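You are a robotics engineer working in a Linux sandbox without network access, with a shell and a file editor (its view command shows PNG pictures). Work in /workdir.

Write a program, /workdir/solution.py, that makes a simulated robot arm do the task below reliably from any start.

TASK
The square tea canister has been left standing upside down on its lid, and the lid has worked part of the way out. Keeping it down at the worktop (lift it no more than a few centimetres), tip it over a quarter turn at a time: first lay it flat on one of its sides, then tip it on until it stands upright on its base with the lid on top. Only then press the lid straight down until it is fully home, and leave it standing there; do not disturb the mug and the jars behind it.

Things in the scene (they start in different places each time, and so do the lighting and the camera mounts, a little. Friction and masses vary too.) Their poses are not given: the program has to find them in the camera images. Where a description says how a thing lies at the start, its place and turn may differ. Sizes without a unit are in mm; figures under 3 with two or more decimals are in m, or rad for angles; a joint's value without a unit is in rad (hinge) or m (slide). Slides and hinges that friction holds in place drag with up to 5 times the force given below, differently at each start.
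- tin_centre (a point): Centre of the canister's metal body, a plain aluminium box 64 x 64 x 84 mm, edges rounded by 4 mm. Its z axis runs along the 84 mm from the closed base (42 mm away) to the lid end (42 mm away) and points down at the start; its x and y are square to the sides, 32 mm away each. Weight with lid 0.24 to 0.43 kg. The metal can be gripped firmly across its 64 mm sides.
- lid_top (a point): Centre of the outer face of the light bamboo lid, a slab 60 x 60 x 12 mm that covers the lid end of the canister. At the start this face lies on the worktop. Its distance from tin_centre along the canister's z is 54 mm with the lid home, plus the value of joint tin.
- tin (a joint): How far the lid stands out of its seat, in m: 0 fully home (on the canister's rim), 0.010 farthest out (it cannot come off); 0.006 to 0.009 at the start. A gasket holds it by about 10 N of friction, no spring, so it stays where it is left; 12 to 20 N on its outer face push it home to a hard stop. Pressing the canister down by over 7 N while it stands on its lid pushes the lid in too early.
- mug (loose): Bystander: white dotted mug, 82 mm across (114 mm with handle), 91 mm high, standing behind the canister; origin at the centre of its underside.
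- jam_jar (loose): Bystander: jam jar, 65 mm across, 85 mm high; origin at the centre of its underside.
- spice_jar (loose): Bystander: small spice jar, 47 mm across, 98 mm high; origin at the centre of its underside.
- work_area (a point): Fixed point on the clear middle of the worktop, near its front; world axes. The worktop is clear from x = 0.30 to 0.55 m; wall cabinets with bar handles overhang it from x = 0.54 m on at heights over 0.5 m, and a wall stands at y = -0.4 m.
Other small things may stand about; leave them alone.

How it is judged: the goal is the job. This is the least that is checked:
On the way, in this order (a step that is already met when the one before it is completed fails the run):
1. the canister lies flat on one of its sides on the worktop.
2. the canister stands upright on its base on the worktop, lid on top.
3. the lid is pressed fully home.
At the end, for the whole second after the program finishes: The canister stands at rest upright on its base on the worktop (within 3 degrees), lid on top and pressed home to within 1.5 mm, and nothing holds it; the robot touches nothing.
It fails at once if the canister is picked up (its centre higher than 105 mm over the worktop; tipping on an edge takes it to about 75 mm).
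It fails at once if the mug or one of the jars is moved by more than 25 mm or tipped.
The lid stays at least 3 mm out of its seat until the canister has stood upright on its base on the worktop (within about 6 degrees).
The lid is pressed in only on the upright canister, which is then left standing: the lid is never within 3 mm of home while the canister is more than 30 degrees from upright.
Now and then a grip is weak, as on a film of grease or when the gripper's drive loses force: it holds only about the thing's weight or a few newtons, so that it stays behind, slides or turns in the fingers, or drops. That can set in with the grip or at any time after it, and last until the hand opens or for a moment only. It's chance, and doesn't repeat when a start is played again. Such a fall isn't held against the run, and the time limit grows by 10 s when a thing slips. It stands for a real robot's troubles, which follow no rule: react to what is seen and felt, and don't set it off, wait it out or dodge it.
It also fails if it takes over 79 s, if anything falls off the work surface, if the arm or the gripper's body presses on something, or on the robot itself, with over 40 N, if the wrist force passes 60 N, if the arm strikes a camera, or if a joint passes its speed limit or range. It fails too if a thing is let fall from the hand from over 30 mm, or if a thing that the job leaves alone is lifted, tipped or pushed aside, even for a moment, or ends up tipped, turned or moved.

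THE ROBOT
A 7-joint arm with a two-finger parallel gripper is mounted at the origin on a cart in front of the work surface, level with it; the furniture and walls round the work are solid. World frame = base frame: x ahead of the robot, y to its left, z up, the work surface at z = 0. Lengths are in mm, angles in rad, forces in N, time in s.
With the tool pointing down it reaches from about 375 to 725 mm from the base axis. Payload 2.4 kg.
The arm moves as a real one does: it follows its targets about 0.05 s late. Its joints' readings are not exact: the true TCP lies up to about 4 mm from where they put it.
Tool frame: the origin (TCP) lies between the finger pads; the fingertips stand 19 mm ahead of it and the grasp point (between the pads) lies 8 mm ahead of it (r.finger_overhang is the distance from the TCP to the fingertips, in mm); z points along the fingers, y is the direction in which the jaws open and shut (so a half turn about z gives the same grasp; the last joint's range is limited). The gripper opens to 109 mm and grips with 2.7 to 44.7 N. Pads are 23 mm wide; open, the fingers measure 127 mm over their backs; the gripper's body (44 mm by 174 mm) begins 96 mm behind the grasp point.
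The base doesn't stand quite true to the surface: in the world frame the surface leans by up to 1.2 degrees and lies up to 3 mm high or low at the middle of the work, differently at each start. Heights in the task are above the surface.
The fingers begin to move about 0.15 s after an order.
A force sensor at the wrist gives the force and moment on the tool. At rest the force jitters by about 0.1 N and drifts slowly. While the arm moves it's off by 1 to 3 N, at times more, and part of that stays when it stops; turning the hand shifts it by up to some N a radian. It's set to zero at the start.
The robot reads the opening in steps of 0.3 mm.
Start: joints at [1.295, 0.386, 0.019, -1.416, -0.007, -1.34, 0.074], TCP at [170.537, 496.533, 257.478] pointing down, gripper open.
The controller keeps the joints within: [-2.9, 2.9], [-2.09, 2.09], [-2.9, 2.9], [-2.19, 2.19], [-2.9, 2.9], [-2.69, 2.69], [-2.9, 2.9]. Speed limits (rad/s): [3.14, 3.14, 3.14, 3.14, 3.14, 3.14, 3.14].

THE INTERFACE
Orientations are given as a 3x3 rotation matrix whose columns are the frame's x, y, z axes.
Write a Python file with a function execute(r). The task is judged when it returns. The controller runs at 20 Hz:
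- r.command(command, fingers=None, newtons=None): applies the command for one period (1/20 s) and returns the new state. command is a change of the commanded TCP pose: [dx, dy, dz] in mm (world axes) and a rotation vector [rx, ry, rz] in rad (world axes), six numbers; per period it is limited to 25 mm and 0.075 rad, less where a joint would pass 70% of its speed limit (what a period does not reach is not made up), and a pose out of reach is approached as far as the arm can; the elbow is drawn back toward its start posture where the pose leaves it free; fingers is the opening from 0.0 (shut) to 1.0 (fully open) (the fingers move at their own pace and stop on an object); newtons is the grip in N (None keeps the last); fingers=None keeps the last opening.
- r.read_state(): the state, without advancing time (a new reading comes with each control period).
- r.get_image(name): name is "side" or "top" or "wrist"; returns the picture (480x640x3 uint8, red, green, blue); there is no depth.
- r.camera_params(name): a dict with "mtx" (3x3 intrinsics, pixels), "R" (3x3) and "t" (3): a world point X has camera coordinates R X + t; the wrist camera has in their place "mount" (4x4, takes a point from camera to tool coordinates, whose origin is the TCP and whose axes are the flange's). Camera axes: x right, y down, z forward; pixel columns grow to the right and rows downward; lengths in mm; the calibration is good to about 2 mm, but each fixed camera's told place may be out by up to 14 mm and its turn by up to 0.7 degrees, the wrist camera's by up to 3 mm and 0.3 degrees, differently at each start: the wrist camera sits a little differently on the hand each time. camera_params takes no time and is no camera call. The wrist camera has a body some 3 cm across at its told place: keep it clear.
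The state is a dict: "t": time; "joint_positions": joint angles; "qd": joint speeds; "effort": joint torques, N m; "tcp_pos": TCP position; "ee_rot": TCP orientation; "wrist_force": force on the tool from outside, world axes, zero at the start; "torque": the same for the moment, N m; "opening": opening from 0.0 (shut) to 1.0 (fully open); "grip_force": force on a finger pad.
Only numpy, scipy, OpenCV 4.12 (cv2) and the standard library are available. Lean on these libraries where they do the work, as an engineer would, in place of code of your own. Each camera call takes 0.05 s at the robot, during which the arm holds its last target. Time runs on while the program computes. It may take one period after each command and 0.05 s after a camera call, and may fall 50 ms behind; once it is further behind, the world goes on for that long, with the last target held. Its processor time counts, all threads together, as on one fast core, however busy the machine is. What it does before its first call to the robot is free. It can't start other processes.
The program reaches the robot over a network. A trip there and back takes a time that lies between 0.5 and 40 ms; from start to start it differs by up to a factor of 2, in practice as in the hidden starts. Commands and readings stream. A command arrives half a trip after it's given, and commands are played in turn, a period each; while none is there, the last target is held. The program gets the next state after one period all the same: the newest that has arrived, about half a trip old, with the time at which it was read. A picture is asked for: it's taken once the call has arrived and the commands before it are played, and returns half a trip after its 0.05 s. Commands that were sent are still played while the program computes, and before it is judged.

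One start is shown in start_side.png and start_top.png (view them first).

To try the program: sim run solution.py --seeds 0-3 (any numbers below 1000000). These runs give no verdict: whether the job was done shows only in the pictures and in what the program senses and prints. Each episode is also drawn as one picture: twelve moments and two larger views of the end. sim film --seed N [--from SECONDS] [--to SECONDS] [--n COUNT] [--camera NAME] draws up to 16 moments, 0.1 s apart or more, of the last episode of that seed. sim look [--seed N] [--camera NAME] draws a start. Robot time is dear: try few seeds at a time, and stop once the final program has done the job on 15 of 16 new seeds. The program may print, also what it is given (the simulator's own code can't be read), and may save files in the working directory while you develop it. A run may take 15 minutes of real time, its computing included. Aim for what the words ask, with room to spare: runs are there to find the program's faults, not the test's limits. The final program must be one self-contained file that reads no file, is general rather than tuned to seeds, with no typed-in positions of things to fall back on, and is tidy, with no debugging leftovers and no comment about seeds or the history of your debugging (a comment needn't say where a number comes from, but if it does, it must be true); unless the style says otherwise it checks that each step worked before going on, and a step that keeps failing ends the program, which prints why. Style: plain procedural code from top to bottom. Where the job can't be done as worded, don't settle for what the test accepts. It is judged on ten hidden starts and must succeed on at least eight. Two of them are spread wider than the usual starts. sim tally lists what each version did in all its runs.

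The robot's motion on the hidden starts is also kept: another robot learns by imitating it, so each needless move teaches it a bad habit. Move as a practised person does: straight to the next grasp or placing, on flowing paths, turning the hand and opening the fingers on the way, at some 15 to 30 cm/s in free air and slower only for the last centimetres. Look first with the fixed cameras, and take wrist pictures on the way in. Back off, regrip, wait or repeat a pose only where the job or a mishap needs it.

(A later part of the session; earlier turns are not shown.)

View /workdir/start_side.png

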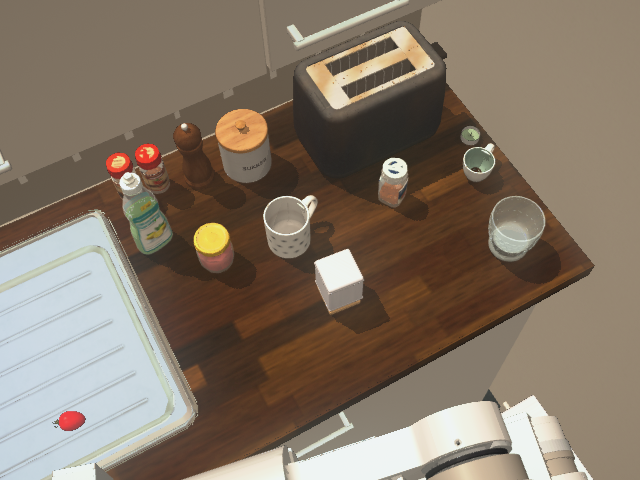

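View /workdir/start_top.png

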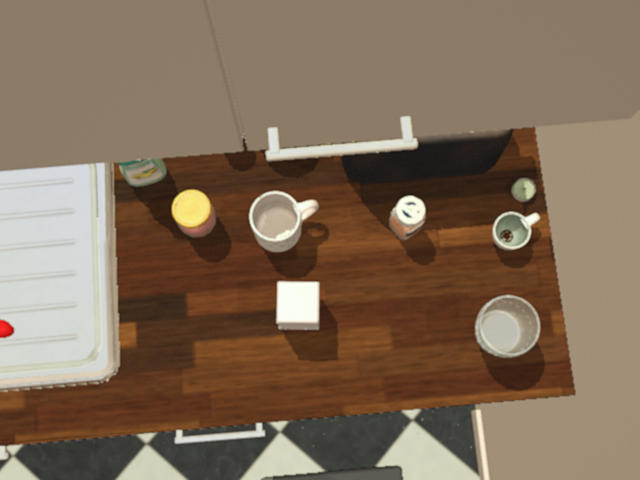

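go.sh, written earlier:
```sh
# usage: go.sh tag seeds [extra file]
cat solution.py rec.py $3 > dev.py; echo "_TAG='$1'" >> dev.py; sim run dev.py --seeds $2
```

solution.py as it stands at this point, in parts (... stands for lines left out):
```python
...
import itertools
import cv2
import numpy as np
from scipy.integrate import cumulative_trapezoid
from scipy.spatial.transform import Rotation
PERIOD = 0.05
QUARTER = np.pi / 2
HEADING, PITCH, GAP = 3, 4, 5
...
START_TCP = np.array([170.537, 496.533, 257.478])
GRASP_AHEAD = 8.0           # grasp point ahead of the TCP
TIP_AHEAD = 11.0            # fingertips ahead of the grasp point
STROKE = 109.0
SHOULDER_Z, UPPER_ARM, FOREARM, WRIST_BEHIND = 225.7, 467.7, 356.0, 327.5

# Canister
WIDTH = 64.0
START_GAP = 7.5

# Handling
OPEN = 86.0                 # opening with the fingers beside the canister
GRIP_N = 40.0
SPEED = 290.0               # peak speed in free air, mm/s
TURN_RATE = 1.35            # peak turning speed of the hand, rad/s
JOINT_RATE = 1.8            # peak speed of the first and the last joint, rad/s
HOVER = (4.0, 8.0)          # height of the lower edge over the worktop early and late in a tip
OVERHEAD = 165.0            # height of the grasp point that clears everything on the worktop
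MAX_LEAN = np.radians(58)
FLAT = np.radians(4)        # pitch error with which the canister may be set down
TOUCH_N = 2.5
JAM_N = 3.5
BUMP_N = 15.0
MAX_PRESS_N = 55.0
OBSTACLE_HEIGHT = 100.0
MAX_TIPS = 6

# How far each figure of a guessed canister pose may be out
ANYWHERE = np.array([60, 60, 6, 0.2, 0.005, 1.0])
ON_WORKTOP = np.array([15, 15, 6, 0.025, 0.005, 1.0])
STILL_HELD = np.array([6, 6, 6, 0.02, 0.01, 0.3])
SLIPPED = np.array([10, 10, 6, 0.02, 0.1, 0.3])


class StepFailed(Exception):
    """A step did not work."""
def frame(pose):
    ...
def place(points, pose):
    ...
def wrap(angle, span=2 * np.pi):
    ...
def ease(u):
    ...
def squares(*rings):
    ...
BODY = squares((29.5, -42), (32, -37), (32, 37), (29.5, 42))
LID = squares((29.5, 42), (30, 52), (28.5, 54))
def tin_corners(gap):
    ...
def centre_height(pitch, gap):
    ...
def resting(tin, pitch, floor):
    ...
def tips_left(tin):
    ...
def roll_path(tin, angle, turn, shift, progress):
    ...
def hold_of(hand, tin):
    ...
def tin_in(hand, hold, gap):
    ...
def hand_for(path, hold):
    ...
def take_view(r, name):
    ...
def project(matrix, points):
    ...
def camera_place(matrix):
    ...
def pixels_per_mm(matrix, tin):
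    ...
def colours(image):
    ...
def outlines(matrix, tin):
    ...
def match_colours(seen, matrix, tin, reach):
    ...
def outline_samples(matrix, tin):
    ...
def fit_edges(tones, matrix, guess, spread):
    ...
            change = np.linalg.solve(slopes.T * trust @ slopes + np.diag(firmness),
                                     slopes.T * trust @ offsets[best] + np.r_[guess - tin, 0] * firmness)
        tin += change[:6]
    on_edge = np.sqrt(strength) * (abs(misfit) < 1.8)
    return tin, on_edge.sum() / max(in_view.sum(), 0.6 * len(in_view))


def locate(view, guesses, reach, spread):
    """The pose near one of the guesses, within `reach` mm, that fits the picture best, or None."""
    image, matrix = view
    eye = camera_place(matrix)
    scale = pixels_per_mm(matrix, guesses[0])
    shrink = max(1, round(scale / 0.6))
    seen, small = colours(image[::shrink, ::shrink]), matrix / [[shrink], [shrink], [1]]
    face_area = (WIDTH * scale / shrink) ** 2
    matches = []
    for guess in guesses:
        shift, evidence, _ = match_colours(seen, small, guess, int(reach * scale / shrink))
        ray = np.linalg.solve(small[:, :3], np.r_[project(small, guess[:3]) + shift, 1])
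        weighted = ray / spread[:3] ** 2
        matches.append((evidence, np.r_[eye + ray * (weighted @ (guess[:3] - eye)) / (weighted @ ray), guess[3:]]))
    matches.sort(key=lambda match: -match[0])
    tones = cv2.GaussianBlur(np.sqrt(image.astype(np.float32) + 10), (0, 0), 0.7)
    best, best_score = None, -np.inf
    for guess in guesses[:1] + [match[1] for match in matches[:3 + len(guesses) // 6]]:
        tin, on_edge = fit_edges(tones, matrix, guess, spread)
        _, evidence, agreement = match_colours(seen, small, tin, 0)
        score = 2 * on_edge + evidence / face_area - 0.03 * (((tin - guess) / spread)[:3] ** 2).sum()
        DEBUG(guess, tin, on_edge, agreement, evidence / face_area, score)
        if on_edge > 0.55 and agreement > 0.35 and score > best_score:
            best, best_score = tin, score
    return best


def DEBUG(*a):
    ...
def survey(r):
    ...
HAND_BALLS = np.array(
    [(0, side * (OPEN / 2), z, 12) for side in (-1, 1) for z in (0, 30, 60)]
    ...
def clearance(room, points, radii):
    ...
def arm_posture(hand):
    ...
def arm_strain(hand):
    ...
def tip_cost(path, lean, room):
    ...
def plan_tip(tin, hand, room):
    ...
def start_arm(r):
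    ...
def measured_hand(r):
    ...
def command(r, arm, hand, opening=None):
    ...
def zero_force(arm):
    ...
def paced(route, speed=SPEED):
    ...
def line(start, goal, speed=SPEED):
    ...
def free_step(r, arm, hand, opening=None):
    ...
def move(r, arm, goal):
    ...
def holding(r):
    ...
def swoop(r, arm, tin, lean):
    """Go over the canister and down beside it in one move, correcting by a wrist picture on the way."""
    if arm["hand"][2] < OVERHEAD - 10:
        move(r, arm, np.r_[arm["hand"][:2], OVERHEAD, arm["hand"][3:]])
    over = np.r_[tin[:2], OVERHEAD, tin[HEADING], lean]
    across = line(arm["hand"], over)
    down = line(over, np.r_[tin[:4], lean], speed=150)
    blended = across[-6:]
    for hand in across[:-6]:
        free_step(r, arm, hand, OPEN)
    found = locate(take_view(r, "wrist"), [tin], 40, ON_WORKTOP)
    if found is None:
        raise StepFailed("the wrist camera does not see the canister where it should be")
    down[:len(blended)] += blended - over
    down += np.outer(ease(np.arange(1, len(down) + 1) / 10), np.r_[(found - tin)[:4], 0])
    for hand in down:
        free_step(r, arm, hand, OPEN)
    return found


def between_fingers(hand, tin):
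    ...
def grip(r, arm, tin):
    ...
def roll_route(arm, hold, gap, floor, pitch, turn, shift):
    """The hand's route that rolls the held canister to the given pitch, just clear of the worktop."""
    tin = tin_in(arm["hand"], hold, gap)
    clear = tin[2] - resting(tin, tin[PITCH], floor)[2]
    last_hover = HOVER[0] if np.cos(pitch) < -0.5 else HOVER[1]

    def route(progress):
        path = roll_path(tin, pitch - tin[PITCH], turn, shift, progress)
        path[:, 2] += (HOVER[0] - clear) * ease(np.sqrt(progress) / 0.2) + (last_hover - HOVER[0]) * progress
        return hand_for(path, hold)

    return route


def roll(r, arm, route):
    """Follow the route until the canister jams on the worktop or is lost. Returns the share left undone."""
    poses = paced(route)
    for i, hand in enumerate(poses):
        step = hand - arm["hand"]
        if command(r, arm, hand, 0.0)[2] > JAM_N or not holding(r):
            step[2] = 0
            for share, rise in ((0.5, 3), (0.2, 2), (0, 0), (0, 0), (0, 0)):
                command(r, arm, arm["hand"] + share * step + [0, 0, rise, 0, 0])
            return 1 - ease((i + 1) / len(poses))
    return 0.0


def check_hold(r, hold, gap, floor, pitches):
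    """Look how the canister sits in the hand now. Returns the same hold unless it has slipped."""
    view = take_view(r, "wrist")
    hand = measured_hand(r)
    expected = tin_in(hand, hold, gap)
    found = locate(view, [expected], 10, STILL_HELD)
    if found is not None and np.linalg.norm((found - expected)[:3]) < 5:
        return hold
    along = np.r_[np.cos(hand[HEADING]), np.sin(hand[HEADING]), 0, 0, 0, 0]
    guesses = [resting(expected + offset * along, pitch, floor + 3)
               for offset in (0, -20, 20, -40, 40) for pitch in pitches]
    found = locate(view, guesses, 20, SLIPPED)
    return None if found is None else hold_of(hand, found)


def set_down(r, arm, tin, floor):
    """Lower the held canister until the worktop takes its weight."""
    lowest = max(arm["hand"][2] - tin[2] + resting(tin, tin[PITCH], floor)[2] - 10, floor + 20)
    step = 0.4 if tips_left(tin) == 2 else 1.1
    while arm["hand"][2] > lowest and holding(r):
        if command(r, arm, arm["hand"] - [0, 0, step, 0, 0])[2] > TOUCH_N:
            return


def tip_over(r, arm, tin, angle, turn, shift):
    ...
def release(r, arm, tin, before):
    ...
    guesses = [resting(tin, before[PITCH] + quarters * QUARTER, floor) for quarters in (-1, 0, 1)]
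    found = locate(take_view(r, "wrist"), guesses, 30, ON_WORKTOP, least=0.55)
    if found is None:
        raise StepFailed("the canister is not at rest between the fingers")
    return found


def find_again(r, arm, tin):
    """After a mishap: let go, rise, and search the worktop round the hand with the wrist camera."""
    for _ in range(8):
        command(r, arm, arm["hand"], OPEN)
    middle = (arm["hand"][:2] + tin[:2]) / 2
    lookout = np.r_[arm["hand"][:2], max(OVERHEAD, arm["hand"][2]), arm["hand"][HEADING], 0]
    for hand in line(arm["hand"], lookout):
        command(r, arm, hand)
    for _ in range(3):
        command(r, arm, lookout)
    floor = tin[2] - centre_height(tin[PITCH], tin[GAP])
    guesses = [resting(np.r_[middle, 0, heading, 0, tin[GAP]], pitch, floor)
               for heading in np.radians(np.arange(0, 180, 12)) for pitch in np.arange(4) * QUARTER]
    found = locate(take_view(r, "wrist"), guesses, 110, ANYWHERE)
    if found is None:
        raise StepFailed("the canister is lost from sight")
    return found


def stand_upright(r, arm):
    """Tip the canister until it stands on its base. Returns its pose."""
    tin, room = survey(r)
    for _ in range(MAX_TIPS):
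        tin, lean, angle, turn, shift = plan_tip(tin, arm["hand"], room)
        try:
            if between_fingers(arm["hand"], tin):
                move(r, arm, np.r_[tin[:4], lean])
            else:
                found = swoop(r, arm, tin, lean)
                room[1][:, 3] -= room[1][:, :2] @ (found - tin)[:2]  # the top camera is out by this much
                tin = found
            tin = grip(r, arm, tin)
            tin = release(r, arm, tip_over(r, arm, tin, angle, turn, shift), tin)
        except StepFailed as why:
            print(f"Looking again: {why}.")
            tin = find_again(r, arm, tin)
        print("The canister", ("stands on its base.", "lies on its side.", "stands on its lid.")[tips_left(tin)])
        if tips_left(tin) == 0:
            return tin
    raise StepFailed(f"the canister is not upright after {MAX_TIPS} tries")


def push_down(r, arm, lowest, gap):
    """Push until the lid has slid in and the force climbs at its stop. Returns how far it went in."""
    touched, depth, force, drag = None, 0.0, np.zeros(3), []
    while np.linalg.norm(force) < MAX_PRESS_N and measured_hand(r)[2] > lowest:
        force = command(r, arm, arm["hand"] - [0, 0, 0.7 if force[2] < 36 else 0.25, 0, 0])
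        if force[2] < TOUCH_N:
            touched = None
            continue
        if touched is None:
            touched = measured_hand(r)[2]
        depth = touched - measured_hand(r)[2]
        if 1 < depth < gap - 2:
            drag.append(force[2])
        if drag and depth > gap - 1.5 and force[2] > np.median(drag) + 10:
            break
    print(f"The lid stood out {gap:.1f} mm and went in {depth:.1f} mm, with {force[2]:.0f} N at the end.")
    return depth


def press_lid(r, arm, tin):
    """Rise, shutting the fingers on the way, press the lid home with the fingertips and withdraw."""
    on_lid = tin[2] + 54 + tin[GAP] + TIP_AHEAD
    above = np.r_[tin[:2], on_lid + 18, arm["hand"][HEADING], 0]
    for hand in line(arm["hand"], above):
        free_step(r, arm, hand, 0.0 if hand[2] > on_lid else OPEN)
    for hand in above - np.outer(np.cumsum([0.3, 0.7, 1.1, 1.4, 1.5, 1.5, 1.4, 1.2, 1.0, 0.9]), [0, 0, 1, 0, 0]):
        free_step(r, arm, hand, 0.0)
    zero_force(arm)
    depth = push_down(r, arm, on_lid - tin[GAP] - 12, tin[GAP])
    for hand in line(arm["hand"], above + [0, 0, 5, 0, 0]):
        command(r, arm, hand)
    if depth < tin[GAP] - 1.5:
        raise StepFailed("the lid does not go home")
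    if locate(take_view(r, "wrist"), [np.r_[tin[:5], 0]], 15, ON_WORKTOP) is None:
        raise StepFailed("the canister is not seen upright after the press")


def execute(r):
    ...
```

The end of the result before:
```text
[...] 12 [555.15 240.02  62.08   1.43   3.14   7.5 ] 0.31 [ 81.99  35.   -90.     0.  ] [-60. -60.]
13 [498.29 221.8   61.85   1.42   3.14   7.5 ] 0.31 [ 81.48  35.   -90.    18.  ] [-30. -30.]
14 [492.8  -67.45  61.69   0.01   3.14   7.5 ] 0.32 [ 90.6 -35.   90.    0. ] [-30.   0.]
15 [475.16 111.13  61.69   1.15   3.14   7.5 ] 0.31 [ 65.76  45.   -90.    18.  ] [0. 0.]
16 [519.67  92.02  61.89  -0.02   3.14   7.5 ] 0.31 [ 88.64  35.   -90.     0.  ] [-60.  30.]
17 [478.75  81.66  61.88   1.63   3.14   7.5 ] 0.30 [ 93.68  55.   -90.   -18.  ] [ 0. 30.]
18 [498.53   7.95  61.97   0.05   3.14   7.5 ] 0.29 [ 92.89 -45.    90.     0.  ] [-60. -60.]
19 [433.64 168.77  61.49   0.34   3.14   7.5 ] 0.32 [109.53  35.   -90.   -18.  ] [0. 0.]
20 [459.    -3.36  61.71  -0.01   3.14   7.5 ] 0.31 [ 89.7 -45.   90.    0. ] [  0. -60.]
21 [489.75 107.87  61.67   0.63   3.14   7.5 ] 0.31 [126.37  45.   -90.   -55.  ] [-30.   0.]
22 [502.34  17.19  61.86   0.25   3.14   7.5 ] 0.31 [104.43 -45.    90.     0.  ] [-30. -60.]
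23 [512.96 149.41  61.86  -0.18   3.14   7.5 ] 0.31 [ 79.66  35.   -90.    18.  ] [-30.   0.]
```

```bash
cd /workdir; python3 - <<'E'
s=open('solution.py').read()
def rep(a,b):
    global s
    assert s.count(a)==1,a
    s=s.replace(a,b)
rep("def locate(view, guesses, reach, spread):","def locate(view, guesses, reach, spread, least_on_edge=0.55):")
rep("on_edge > 0.55 and","on_edge > least_on_edge and")
rep("[expected], 10, STILL_HELD)","[expected], 10, STILL_HELD, least_on_edge=0.68)")
rep("[tin], 40, ON_WORKTOP)","[tin], 40, ANYWHERE)")
rep("FLAT = np.radians(4) ","FLAT = np.radians(6) ")
rep("JOINT_RATE = 1.8 ","JOINT_RATE = 2.1 ")
rep('''    clear = tin[2] - resting(tin, tin[PITCH], floor)[2]
    last_hover = HOVER[0] if np.cos(pitch) < -0.5 else HOVER[1]
''','''    clear = tin[2] - floor - centre_height(tin[PITCH], gap)
    early_rise = max(HOVER[0] - clear, 0)
    late_rise = (HOVER[0] if np.cos(pitch) < -0.5 else HOVER[1]) - clear - early_rise
''')
rep("(HOVER[0] - clear) * ease(np.sqrt(progress) / 0.2) + (last_hover - HOVER[0]) * progress","early_rise * ease(np.sqrt(progress) / 0.2) + late_rise * progress")
rep('''        if command(r, arm, hand, 0.0)[2] > JAM_N or not holding(r):
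''','''        jammed = command(r, arm, hand)[2] > JAM_N and i >= 4  # at first the canister is still lifting off
        if jammed or not holding(r):
''')
a=s.index('def set_down');b=s.index('def find_again')
s=s[:a]+'''def set_down(r, arm, drop, floor, gently):
    """Lower the held canister by about `drop`, until the worktop takes its weight."""
    lowest = max(arm["hand"][2] - drop - 12, floor + 19)
    while arm["hand"][2] > lowest and holding(r):
        if command(r, arm, arm["hand"] - [0, 0, 0.4 if gently else 1.1, 0, 0])[2] > TOUCH_N:
            return


def tip_over(r, arm, tin, angle, turn, shift):
    """Roll the gripped canister a quarter turn and set it down. Returns where it should now rest.

    If it slips it is rolled on from where it is, or back if the hand can't follow that far."""
    gap, first, goal = tin[GAP], tin[PITCH], tin[PITCH] + angle
    hold = first_hold = hold_of(measured_hand(r), tin)
    floor = tin_in(arm["hand"], hold, gap)[2] - centre_height(first, gap)
    for _ in range(3):
        undone = roll(r, arm, roll_route(arm, hold, gap, floor, goal, turn, shift))
        hold = check_hold(r, hold, gap, floor, np.linspace(first, first + angle, 10)) if holding(r) else None
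        if hold is None:
            set_down(r, arm, HOVER[1], floor, gently=True)
            raise StepFailed("the canister has slipped from the grip")
        tin = tin_in(arm["hand"], hold, gap)
        turn, shift = undone * turn, undone * shift
        onward = roll_route(arm, hold, gap, floor, goal, turn, shift)(np.linspace(0, 1, 10))
        if abs(tin[PITCH] - goal) > FLAT and (abs(onward[-1, PITCH]) > MAX_LEAN or onward[:, 2].min() < floor + 28):
            goal, turn, shift = first, 0.0, np.zeros(2)
        if abs(tin[PITCH] - goal) <= FLAT:
            break
    set_down(r, arm, tin[2] - floor - centre_height(tin[PITCH], gap), floor, gently=tips_left(tin) == 2)
    if np.linalg.norm((hold - first_hold)[:3]) > 15 or abs(tin[PITCH] - goal) > FLAT:
        raise StepFailed("the canister has slipped in the grip")
    return resting(tin_in(measured_hand(r), hold, gap), goal, floor)


def release(r, arm, tin):
    """Open the fingers and check that the canister rests as it should. Returns its pose."""
    for _ in range(10):
        command(r, arm, arm["hand"], OPEN)
        if r.read_state()["opening"] * STROKE > OPEN - 8:
            break
    found = locate(take_view(r, "wrist"), [tin], 15, ON_WORKTOP, least_on_edge=0.62)
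    if found is None:
        raise StepFailed("the canister is not at rest between the fingers")
    return found


'''+s[b:]
rep("turn, shift), tin)","turn, shift))")
rep("if 1 < depth < gap - 2:","if 1 < depth < max(gap - 3, 2.5):")
rep("depth > gap - 1.5 and force[2] > np.median(drag) + 10","depth > gap - 2.5 and force[2] > np.median(drag) + 12")
rep("if depth < tin[GAP] - 1.5:","if depth < tin[GAP] - 2.5:")
open('solution.py','w').write(s)
s=open('rec.py').read()
s=s[:s.index('_locate=')]+'''_locate=locate; _plan=plan_tip; _roll=roll; _log=[]
def DEBUG(*a): _log.append(a)
def locate(view,guesses,reach,spread,**k):
    _log.clear(); f=_locate(view,guesses,reach,spread,**k)
    print('  loc n=%d'%len(guesses),f,(f-guesses[0]) if len(guesses)==1 and f is not None else '',np.round(max(_log,key=lambda a:a[-1])[2:4],2) if _log else '')
    return f
def plan_tip(*a):
    p=_plan(*a); print('  plan',np.degrees([p[0][3],*p[1:4]]).round(),p[4]); return p
def roll(r,*a):
    r.rolls=getattr(r,'rolls',0)+1; r.t0=len(r.L)
    u=_roll(r,*a)
    if u: print('  roll undone %.2f'%u,'t',r.read_state()['t'])
    return u
'''
open('rec.py','w').write(s)
E
sh go.sh c 2-4; sh go.sh c 14
```

```text
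seed 2: ran (18.47 s, 0.35 s of it while the program computed)
  peaks (forces smoothed over 0.04 s; joint_speed as a share of its limit): {'wrist_N': 29.12, 'joint_speed': 0.6}
  printed:
    log c_438575
      loc n=30 [441.53 114.92  61.96  -0.04   3.14   7.5 ]  [1.   0.98]
      plan [ 88.  35. -90.   0.] [30.  0.]
      loc n=1 [432.16 100.76  64.82   1.5   -3.14   7.76] [ -9.37 -14.16   2.85  -0.03  -0.     0.26] [1.   0.96]
      loc n=1 [432.51 106.37  65.46   1.49  -3.14   7.82] [ 0.35  5.61  0.65 -0.01 -0.    0.06] [0.89 0.93]
      loc n=1 [455.31  12.92  42.95   1.5   -4.71   7.84] [ 0.27 -0.2   0.08 -0.   -0.    0.02] [0.84 0.91]
      loc n=1 [457.    16.49  30.04   1.5   -4.71   7.92] [ 0.63 -0.13 -5.75 -0.   -0.    0.1 ] [0.89 0.91]
    The canister lies on its side.
      plan [ 86.  55. -90.   0.] [0. 0.]
      loc n=1 [457.27  17.55  36.26   1.5    1.57   7.93] [ 0.26  1.06  6.22  0.   -0.    0.  ] [0.96 0.93]
      loc n=1 [449.52 -59.27  55.66   1.49   0.     7.93] [-0.06 -0.41  0.57 -0.   -0.    0.  ] [0.96 0.94]
      loc n=1 [451.99 -54.62  40.19   1.5   -0.     7.74] [-0.16 -0.23 -6.87 -0.   -0.   -0.19] [0.98 0.93]
    The canister stands on its base.
    The lid stood out 7.7 mm and went in 8.1 mm, with 28 N at the end.
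      loc n=1 [450.59 -53.25  45.82   1.49  -0.     0.21] [-1.41  1.37  5.63 -0.   -0.    0.21] [0.92 0.64]
    Done: the canister stands upright with its lid home.
seed 3: ran (19.85 s, 0.37 s of it while the program computed)
  peaks (forces smoothed over 0.04 s; joint_speed as a share of its limit): {'wrist_N': 27.69, 'joint_speed': 0.5}
  printed:
    log c_249053
      loc n=30 [531.53 -57.95  61.94  -0.12   3.14   7.5 ]  [1.   0.96]
      plan [ 83. -35.  90.  35.] [-60. -60.]
      loc n=1 [531.67 -55.55  63.05   1.41  -3.14   7.5 ] [ 0.13  2.4   1.1  -0.03 -0.    0.  ] [1.   0.98]
      loc n=1 [530.79 -52.72  62.72   1.42  -3.14   7.5 ] [-0.88  2.83 -0.32  0.01 -0.    0.  ] [1.   0.94]
      loc n=1 [459.81 -20.76  39.57   2.03  -1.58   7.5 ] [-0.31  0.35 -0.35  0.   -0.    0.  ] [0.95 0.97]
      loc n=1 [461.87 -24.54  32.18   2.02  -1.57   7.5 ] [-0.23  0.56 -2.58 -0.   -0.    0.  ] [0.93 0.99]
    The canister lies on its side.
      plan [116. -35.  90.   0.] [0. 0.]
      loc n=1 [463.92 -28.81  26.65   2.02  -1.57   7.79] [ 2.05 -4.27 -5.53  0.01 -0.    0.29] [0.93 0.83]
      loc n=1 [430.67  39.34  43.79   2.02  -0.01   7.8 ] [-1.12  2.1   0.98 -0.   -0.    0.01] [0.94 0.85]
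      loc n=1 [431.21  35.98  40.76   2.01  -0.     7.8 ] [-1.63  2.31  4.14 -0.   -0.    0.01] [0.86 0.84]
    The canister stands on its base.
    The lid stood out 7.8 mm and went in 6.6 mm, with 26 N at the end.
      loc n=1 [430.03  35.47  43.56   2.    -0.     0.09] [-1.18 -0.5   2.81 -0.   -0.    0.09] [0.83 0.56]
    Done: the canister stands upright with its lid home.
seed 4: ran (18.22 s, 0.38 s of it while the program computed)
  peaks (forces smoothed over 0.04 s; joint_speed as a share of its limit): {'wrist_N': 27.8, 'joint_speed': 0.6}
  printed:
    log c_615281
      loc n=30 [502.43 113.89  61.95   0.98   3.14   7.5 ]  [1.   0.98]
      plan [146.  45. -90. -75.] [-60.   0.]
      loc n=1 [515.96 100.41  64.05   2.49   3.14   7.55] [ 13.53 -13.48   2.1   -0.06  -0.     0.05] [1.   0.97]
      loc n=1 [512.47 102.71  65.61   2.47   3.14   8.08] [-3.49  2.3   1.57 -0.01  0.    0.52] [0.98 0.93]
      loc n=1 [478.55  16.14  40.6    1.18   1.58   8.05] [ 0.69 -0.01 -0.52  0.01  0.   -0.03] [0.98 0.95]
      loc n=1 [480.25  21.77  33.53   1.18   1.57   8.42] [ 1.42  0.04 -1.73  0.01  0.    0.34] [0.99 0.93]
    The canister lies on its side.
      plan [ 68.  45. -90.   0.] [0. 0.]
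      loc n=1 [478.44  19.29  35.6    1.18   1.57   8.39] [-1.81 -2.48  2.06 -0.   -0.   -0.03] [0.82 0.94]
      loc n=1 [448.39 -52.57  53.5    1.17   0.03   8.41] [ 0.32 -0.16 -0.94 -0.    0.02  0.02] [0.96 0.97]
      loc n=1 [453.19 -45.96  43.79   1.17   0.     8.27] [ 2.1   1.37 -3.01 -0.01  0.   -0.12] [0.85 0.94]
    The canister stands on its base.
    The lid stood out 8.3 mm and went in 7.7 mm, with 26 N at the end.
      loc n=1 [450.15 -47.5   47.84   1.17   0.     0.16] [-3.04 -1.54  4.05  0.   -0.    0.16] [0.91 0.57]
    Done: the canister stands upright with its lid home.
seed 2 drawn, picture: /workdir/pics/film_11_2.png
seed 3 drawn, picture: /workdir/pics/film_11_3.png
seed 4 drawn, picture: /workdir/pics/film_11_4.png
3 run
seed 14: ran (18.07 s, 0.34 s of it while the program computed)
  peaks (forces smoothed over 0.04 s; joint_speed as a share of its limit): {'wrist_N': 27.4, 'joint_speed': 0.56}
  printed:
    log c_338788
      loc n=30 [490.96 -64.57  61.97  -0.06   3.14   7.5 ]  [1.   0.98]
      plan [ 86. -35.  90.  18.] [0. 0.]
      loc n=1 [492.94 -86.52  65.55   1.48  -3.14   7.5 ] [  1.98 -21.94   3.58  -0.03   0.     0.  ] [1.   0.99]
      loc n=1 [492.55 -83.88  65.49   1.48  -3.14   7.5 ] [-0.39  2.64 -0.06  0.   -0.    0.  ] [0.99 0.96]
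      loc n=1 [487.41  11.22  42.73   1.79  -1.58   7.5 ] [-0.29  0.41 -0.17 -0.   -0.    0.  ] [0.99 1.  ]
      loc n=1 [488.95   4.76  36.15   1.79  -1.57   7.5 ] [-0.06  0.06 -1.2  -0.   -0.    0.  ] [0.92 0.98]
    The canister lies on its side.
      plan [102. -45.  90.   0.] [0. 0.]
      loc n=1 [489.76   1.13  31.27   1.79  -1.57   6.61] [ 0.81 -3.64 -4.88  0.    0.   -0.89] [0.93 0.92]
      loc n=1 [471.99  76.78  47.18   1.79   0.     6.5 ] [ 0.02  0.59  0.14 -0.01  0.01 -0.11] [0.92 0.92]
      loc n=1 [475.03  71.37  45.88   1.78   0.     5.32] [-0.56  1.47  4.84 -0.01  0.   -1.28] [0.79 0.91]
    The canister stands on its base.
    The lid stood out 5.3 mm and went in 8.2 mm, with 27 N at the end.
      loc n=1 [474.19  70.88  47.3    1.77   0.     0.06] [-0.83 -0.49  1.42 -0.   -0.    0.06] [0.88 0.67]
    Done: the canister stands upright with its lid home.
seed 14 drawn, picture: /workdir/pics/film_12_14.png
1 run
```

```bash
cd /workdir; python3 - <<'E'
s=open('solution.py').read()
def rep(a,b):
    global s
    assert s.count(a)==1,a
    s=s.replace(a,b)
rep("0.025, 0.005, 1.0])","0.025, 0.005, 0.5])")
rep("def push_down(r, arm, lowest, gap):","def push_down(r, arm, lowest):")
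rep("if 1 < depth < max(gap - 3, 2.5):","if 1 < depth <= LEAST_GAP:")
rep("depth > gap - 2.5 and force[2]","depth > LEAST_GAP and force[2]")
rep('''f"The lid stood out {gap:.1f} mm and went in {depth:.1f} mm, with''','''f"The lid went in {depth:.1f} mm, with''')
rep("on_lid - tin[GAP] - 12, tin[GAP])","on_lid - 22)")
rep("if depth < tin[GAP] - 2.5:","if depth < LEAST_GAP:")
rep("START_GAP = 7.5\n","START_GAP = 7.5\nLEAST_GAP = 3.0             # the lid has at least this far to go when it is pressed\n")
rep('''        raise StepFailed("the canister is not at rest between the fingers")
''','''        raise StepFailed("the canister is not at rest between the fingers")
    found[2] = (found[2] + tin[2]) / 2  # seen from opposite leans, the camera's error in height cancels
''')
open('solution.py','w').write(s)
E
cat > weak.py <<'E'
def _cmd(s,c,f=None,n=None):
    k,a,b,mode=_SC
    if f is not None: s.f=f
    if getattr(s,'rolls',0)>=k and not getattr(s,'over',0):
        if not hasattr(s,'w0'): s.w0=s.t0
        i=len(s.L)-s.w0
        if (f is not None and f>0.5) or i>=b: s.over=1; f=s.f
        elif i>=a:
            if mode=='low': n=2.7
            else: f=mode/109
    st=s.r.command(c,f,n); s.L.append((np.array(c),f,st)); return st
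_Rec.command=_cmd
_press=press_lid
def press_lid(r,arm,tin):
    _press(r,arm,tin)
    u=np.r_[np.cos(tin[3]),np.sin(tin[3])]
    move(r,arm,np.r_[tin[:2]+40*u,150,tin[3],0.3]); 
    for h in line(arm['hand'],np.r_[tin[:2]+75*u,90,tin[3],0.8]): command(r,arm,h,100)
    for _ in range(4): command(r,arm,arm['hand'])
    take_view(r,'wrist')
E
t(){ (cat weak.py; echo "_SC=$3") > w_.py; sh go.sh $1 $2 w_.py; }
t A 6 "(1,0,999,'low')"; t B 7 "(1,6,14,66)"; t C 8 "(1,2,999,66)"; t D 20 "(2,12,20,66)"
```

```text
seed 6: ran (27.22 s, 0.71 s of it while the program computed)
  peaks (forces smoothed over 0.04 s; joint_speed as a share of its limit): {'wrist_N': 25.99, 'joint_speed': 0.61}
  printed:
    log A_015511
      loc n=30 [518.02 143.68  62.24   1.06   3.14   7.5 ]  [1.   0.96]
      plan [ 61.  35. -90.  35.] [-60. -30.]
      loc n=1 [522.66 139.1   68.79   1.04  -3.14   7.71] [ 4.64 -4.57  6.55 -0.01 -0.    0.21] [1.   0.94]
      loc n=1 [524.59 142.58  70.14   1.03  -3.14   7.79] [ 1.93  3.48  1.35 -0.01 -0.    0.07] [0.86 0.92]
      loc n=1 [442.22  24.27  41.75   1.65  -4.71   7.73] [ 0.39  0.52 -6.87  0.    0.   -0.06] [0.74 0.9 ]
      loc n=50 [442.2   25.33  45.02   1.65  -4.6    7.73]  [0.94 0.92]
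      loc n=1 [432.35 115.97  73.15   1.65  -3.15   7.71] [-0.34 -2.79 -0.57 -0.01  0.   -0.08] [0.95 0.93]
      loc n=1 [436.42 114.33  70.98   1.64  -3.14   7.85] [-0.71  0.3   0.11 -0.01 -0.    0.06] [0.87 0.91]
    The canister stands on its lid.
      plan [ 94.  35. -90.   0.] [0. 0.]
      loc n=1 [436.13 114.67  70.89   1.63   3.14   7.85] [-0.29  0.35 -0.03 -0.01 -0.    0.  ] [0.87 0.93]
      loc n=1 [441.88  20.65  48.48   1.65   1.58   7.84] [ 0.23 -0.05 -0.16  0.01 -0.   -0.01] [0.9  0.91]
      loc n=1 [443.93  25.74  38.27   1.65   1.57   7.85] [ 1.18  0.51 -3.3   0.02 -0.   -0.01] [0.87 0.9 ]
    The canister lies on its side.
      plan [ 94.  55. -90.   0.] [0. 0.]
      loc n=1 [443.13  31.72  40.68   1.64   1.57   7.82] [-0.8   5.99  0.76 -0.01  0.   -0.02] [0.83 0.92]
      loc n=1 [447.76 -44.15  59.33   1.65   0.     7.81] [ 0.99 -0.31  0.09  0.01 -0.   -0.01] [0.79 0.88]
      loc n=1 [451.24 -39.72  49.71   1.65   0.     7.79] [ 1.97  0.47 -1.59  0.01 -0.   -0.03] [0.8  0.89]
    The canister stands on its base.
    The lid went in 8.4 mm, with 24 N at the end.
      loc n=1 [449.26 -36.36  53.61   1.65  -0.     0.05] [-1.98  3.36  3.1  -0.   -0.    0.05] [0.91 0.66]
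    Done: the canister stands upright with its lid home.
seed 6 drawn, picture: /workdir/pics/film_13_6.png
1 run
seed 7: ran (28.93 s, 1.3 s of it while the program computed)
  peaks (forces smoothed over 0.04 s; joint_speed as a share of its limit): {'wrist_N': 26.53, 'joint_speed': 0.61}
  printed:
    log B_064384
      loc n=30 [436.27 272.43  61.9   -0.01   3.14   7.5 ]  [1.   0.96]
      plan [ 89.  35. -90.  18.] [-30. -60.]
      loc n=1 [439.21 264.07  67.95   1.54  -3.14   7.48] [ 2.95 -8.37  6.05 -0.02 -0.   -0.02] [0.97 0.92]
      loc n=1 [437.13 270.93  68.77   1.53  -3.14   7.4 ] [-2.09  6.86  0.82 -0.01 -0.   -0.08] [0.93 0.91]
      loc n=1 None  [0.39 0.57]
      loc n=50 [416.71 140.88  64.26   1.84  -4.4    7.4 ]  [0.57 0.88]
      loc n=1 None  [0.59 0.91]
      loc n=50 [389.8  223.16  72.17   1.83  -3.12   7.4 ]  [0.64 0.9 ]
    Looking again: the canister has slipped in the grip.
      loc n=60 [392.56 220.48  71.55   1.73   3.14   7.4 ]  [1.   0.94]
    The canister stands on its lid.
      plan [ 99.  45. -90.   0.] [ 30. -60.]
      loc n=1 [392.25 219.35  63.85   1.73   3.14   7.22] [-0.31 -1.13 -7.7   0.01  0.   -0.18] [0.93 0.91]
      loc n=1 [391.37 218.55  66.59   1.73   3.14   7.06] [-0.88 -0.8   2.74 -0.    0.   -0.16] [0.97 0.94]
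      loc n=1 [434.85  68.15  44.21   1.73   1.58   7.01] [ 0.05  0.12 -0.39 -0.    0.   -0.05] [0.96 0.92]
      loc n=1 [435.48  70.6   33.63   1.73   1.57   7.02] [-0.22 -0.1  -3.68 -0.    0.   -0.04] [1.  0.9]
    The canister lies on its side.
      plan [ 99.  55. -90.   0.] [0. 0.]
      loc n=1 [433.8   72.88  37.84   1.72   1.57   7.02] [-1.68  2.28  2.37 -0.01 -0.   -0.01] [0.78 0.89]
      loc n=1 [444.54  -2.03  56.54   1.73  -0.     7.03] [ 0.71  0.02  0.13 -0.   -0.01  0.01] [0.97 0.87]
      loc n=1 [445.08   1.85  44.23   1.73  -0.     6.99] [-0.4   0.28 -4.15 -0.   -0.   -0.03] [0.9  0.92]
    The canister stands on its base.
    The lid went in 6.6 mm, with 26 N at the end.
      loc n=1 [443.34   4.41  48.52   1.73  -0.     0.04] [-1.74  2.56  2.22 -0.   -0.    0.04] [0.89 0.64]
    Done: the canister stands upright with its lid home.
seed 7 drawn, picture: /workdir/pics/film_14_7.png
1 run
seed 8: ran (27.49 s, 1.06 s of it while the program computed)
  peaks (forces smoothed over 0.04 s; joint_speed as a share of its limit): {'wrist_N': 27.68, 'joint_speed': 0.63}
  printed:
    log C_648650
      loc n=30 [424.93  88.97  61.75   0.95   3.14   7.5 ]  [1. 1.]
      plan [ 54.  45. -90.  35.] [60. 30.]
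      loc n=1 [423.86  88.16  63.1    0.95  -3.14   7.27] [-1.07 -0.81  1.36 -0.    0.   -0.23] [1.   0.95]
      loc n=1 [423.57  91.35  64.46   0.94  -3.14   7.25] [-0.29  3.19  1.36 -0.01  0.   -0.02] [1.   0.93]
      loc n=1 None  [0.21 0.14]
      loc n=50 [452.57  65.76  63.09   1.6   -3.15   7.24]  [0.85 0.88]
    Looking again: the canister has slipped in the grip.
      loc n=60 [450.98  67.72  66.95   1.66   3.14   7.25]  [1.   0.95]
    The canister stands on its lid.
      plan [ 95.  45. -90. -18.] [30. 60.]
      loc n=1 [449.65  69.65  61.27   1.68   3.14   6.91] [-1.33  1.93 -5.68  0.01  0.   -0.34] [0.98 0.94]
      loc n=1 [447.66  67.31  64.3    1.67   3.14   6.87] [-2.   -2.34  3.03 -0.01  0.   -0.04] [0.98 0.94]
      loc n=1 [475.1   31.63  41.95   1.36   1.59   6.85] [ 0.38 -0.02  0.06  0.    0.   -0.03] [1.   0.92]
      loc n=1 [475.04  38.53  32.29   1.36   1.57   6.9 ] [ 0.65 -0.04 -3.06  0.01  0.    0.02] [1.   0.92]
    The canister lies on its side.
      plan [ 78.  45. -90.   0.] [0. 0.]
      loc n=1 [474.    40.69  35.57   1.36   1.57   6.9 ] [-1.03  2.16  1.75 -0.    0.    0.  ] [0.93 0.93]
      loc n=1 [457.04 -34.57  53.08   1.35   0.03   6.92] [ 0.52  0.13 -1.18 -0.    0.02  0.02] [0.98 0.93]
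      loc n=1 [460.19 -28.71  41.9    1.34   0.     6.85] [ 1.45  1.52 -4.68 -0.01  0.   -0.05] [0.85 0.94]
    The canister stands on its base.
    The lid went in 6.6 mm, with 26 N at the end.
      loc n=1 [458.15 -28.39  48.26   1.34   0.     0.05] [-2.04  0.31  4.02 -0.   -0.    0.05] [0.9  0.62]
    Done: the canister stands upright with its lid home.
seed 8 drawn, picture: /workdir/pics/film_15_8.png
1 run
seed 20: ran (26.29 s, 0.93 s of it while the program computed)
  peaks (forces smoothed over 0.04 s; joint_speed as a share of its limit): {'wrist_N': 27.97, 'joint_speed': 0.58}
  printed:
    log D_041509
      loc n=30 [435.78 -41.18  61.84  -0.     3.14   7.5 ]  [1. 1.]
      plan [ 90. -35.  90.  18.] [ 30. -30.]
      loc n=1 [439.93 -35.76  65.8    1.55  -3.14   7.5 ] [ 4.15  5.42  3.97 -0.02 -0.    0.  ] [1. 1.]
      loc n=1 [439.04 -32.09  67.02   1.55  -3.14   7.5 ] [-0.89  3.67  1.21  0.01 -0.    0.  ] [0.98 0.96]
      loc n=1 [456.77  30.42  44.52   1.86  -1.58   7.5 ] [-0.42  0.21 -0.26 -0.01 -0.    0.  ] [0.97 0.97]
      loc n=1 [459.71  26.36  35.46   1.86  -1.57   7.5 ] [ 0.45 -0.77 -3.05  0.    0.    0.  ] [0.95 0.96]
    The canister lies on its side.
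      plan [106. -35.  90.   0.] [0. 0.]
      loc n=1 [460.59  21.33  32.33   1.87  -1.57   7.57] [ 0.88 -5.03 -4.66  0.01 -0.    0.07] [0.97 0.84]
      roll undone 0.43 t 11.6833
      loc n=1 None  [0.68 0.79]
      loc n=50 [453.78  39.99  41.74   1.85  -1.43   7.54]  [0.99 0.97]
      loc n=1 [455.56  24.54  39.6    1.84  -1.56   7.54] [ 0.09 -0.31 -0.08 -0.01 -0.   -0.03] [1.   0.96]
    Looking again: the canister has slipped in the grip.
      loc n=60 [457.53  32.62  34.5    1.85   4.71   7.47]  [0.98 0.92]
    The canister lies on its side.
      plan [106. -45.  90.   0.] [0. 0.]
      loc n=1 [456.97  27.12  31.17   1.83  -1.57   7.29] [-0.56 -5.51 -3.33 -0.02 -0.   -0.18] [0.98 0.86]
      loc n=1 [454.94  31.76  32.23   1.84  -1.57   7.41] [-2.04  4.65  1.06  0.    0.    0.12] [0.82 0.89]
      loc n=1 [434.81 102.67  47.64   1.84  -0.01   7.37] [ 0.43 -1.08 -1.9  -0.   -0.   -0.03] [0.81 0.93]
      loc n=1 [437.74  98.09  41.85   1.83  -0.     7.7 ] [ 0.61 -2.56 -0.8   0.   -0.    0.29] [0.92 0.92]
    The canister stands on its base.
    The lid went in 7.6 mm, with 27 N at the end.
      loc n=1 [435.64 100.81  47.47   1.83  -0.     0.04] [-2.1   2.72  5.22 -0.   -0.    0.04] [0.87 0.66]
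    Done: the canister stands upright with its lid home.
seed 20 drawn, picture: /workdir/pics/film_16_20.png
1 run
```

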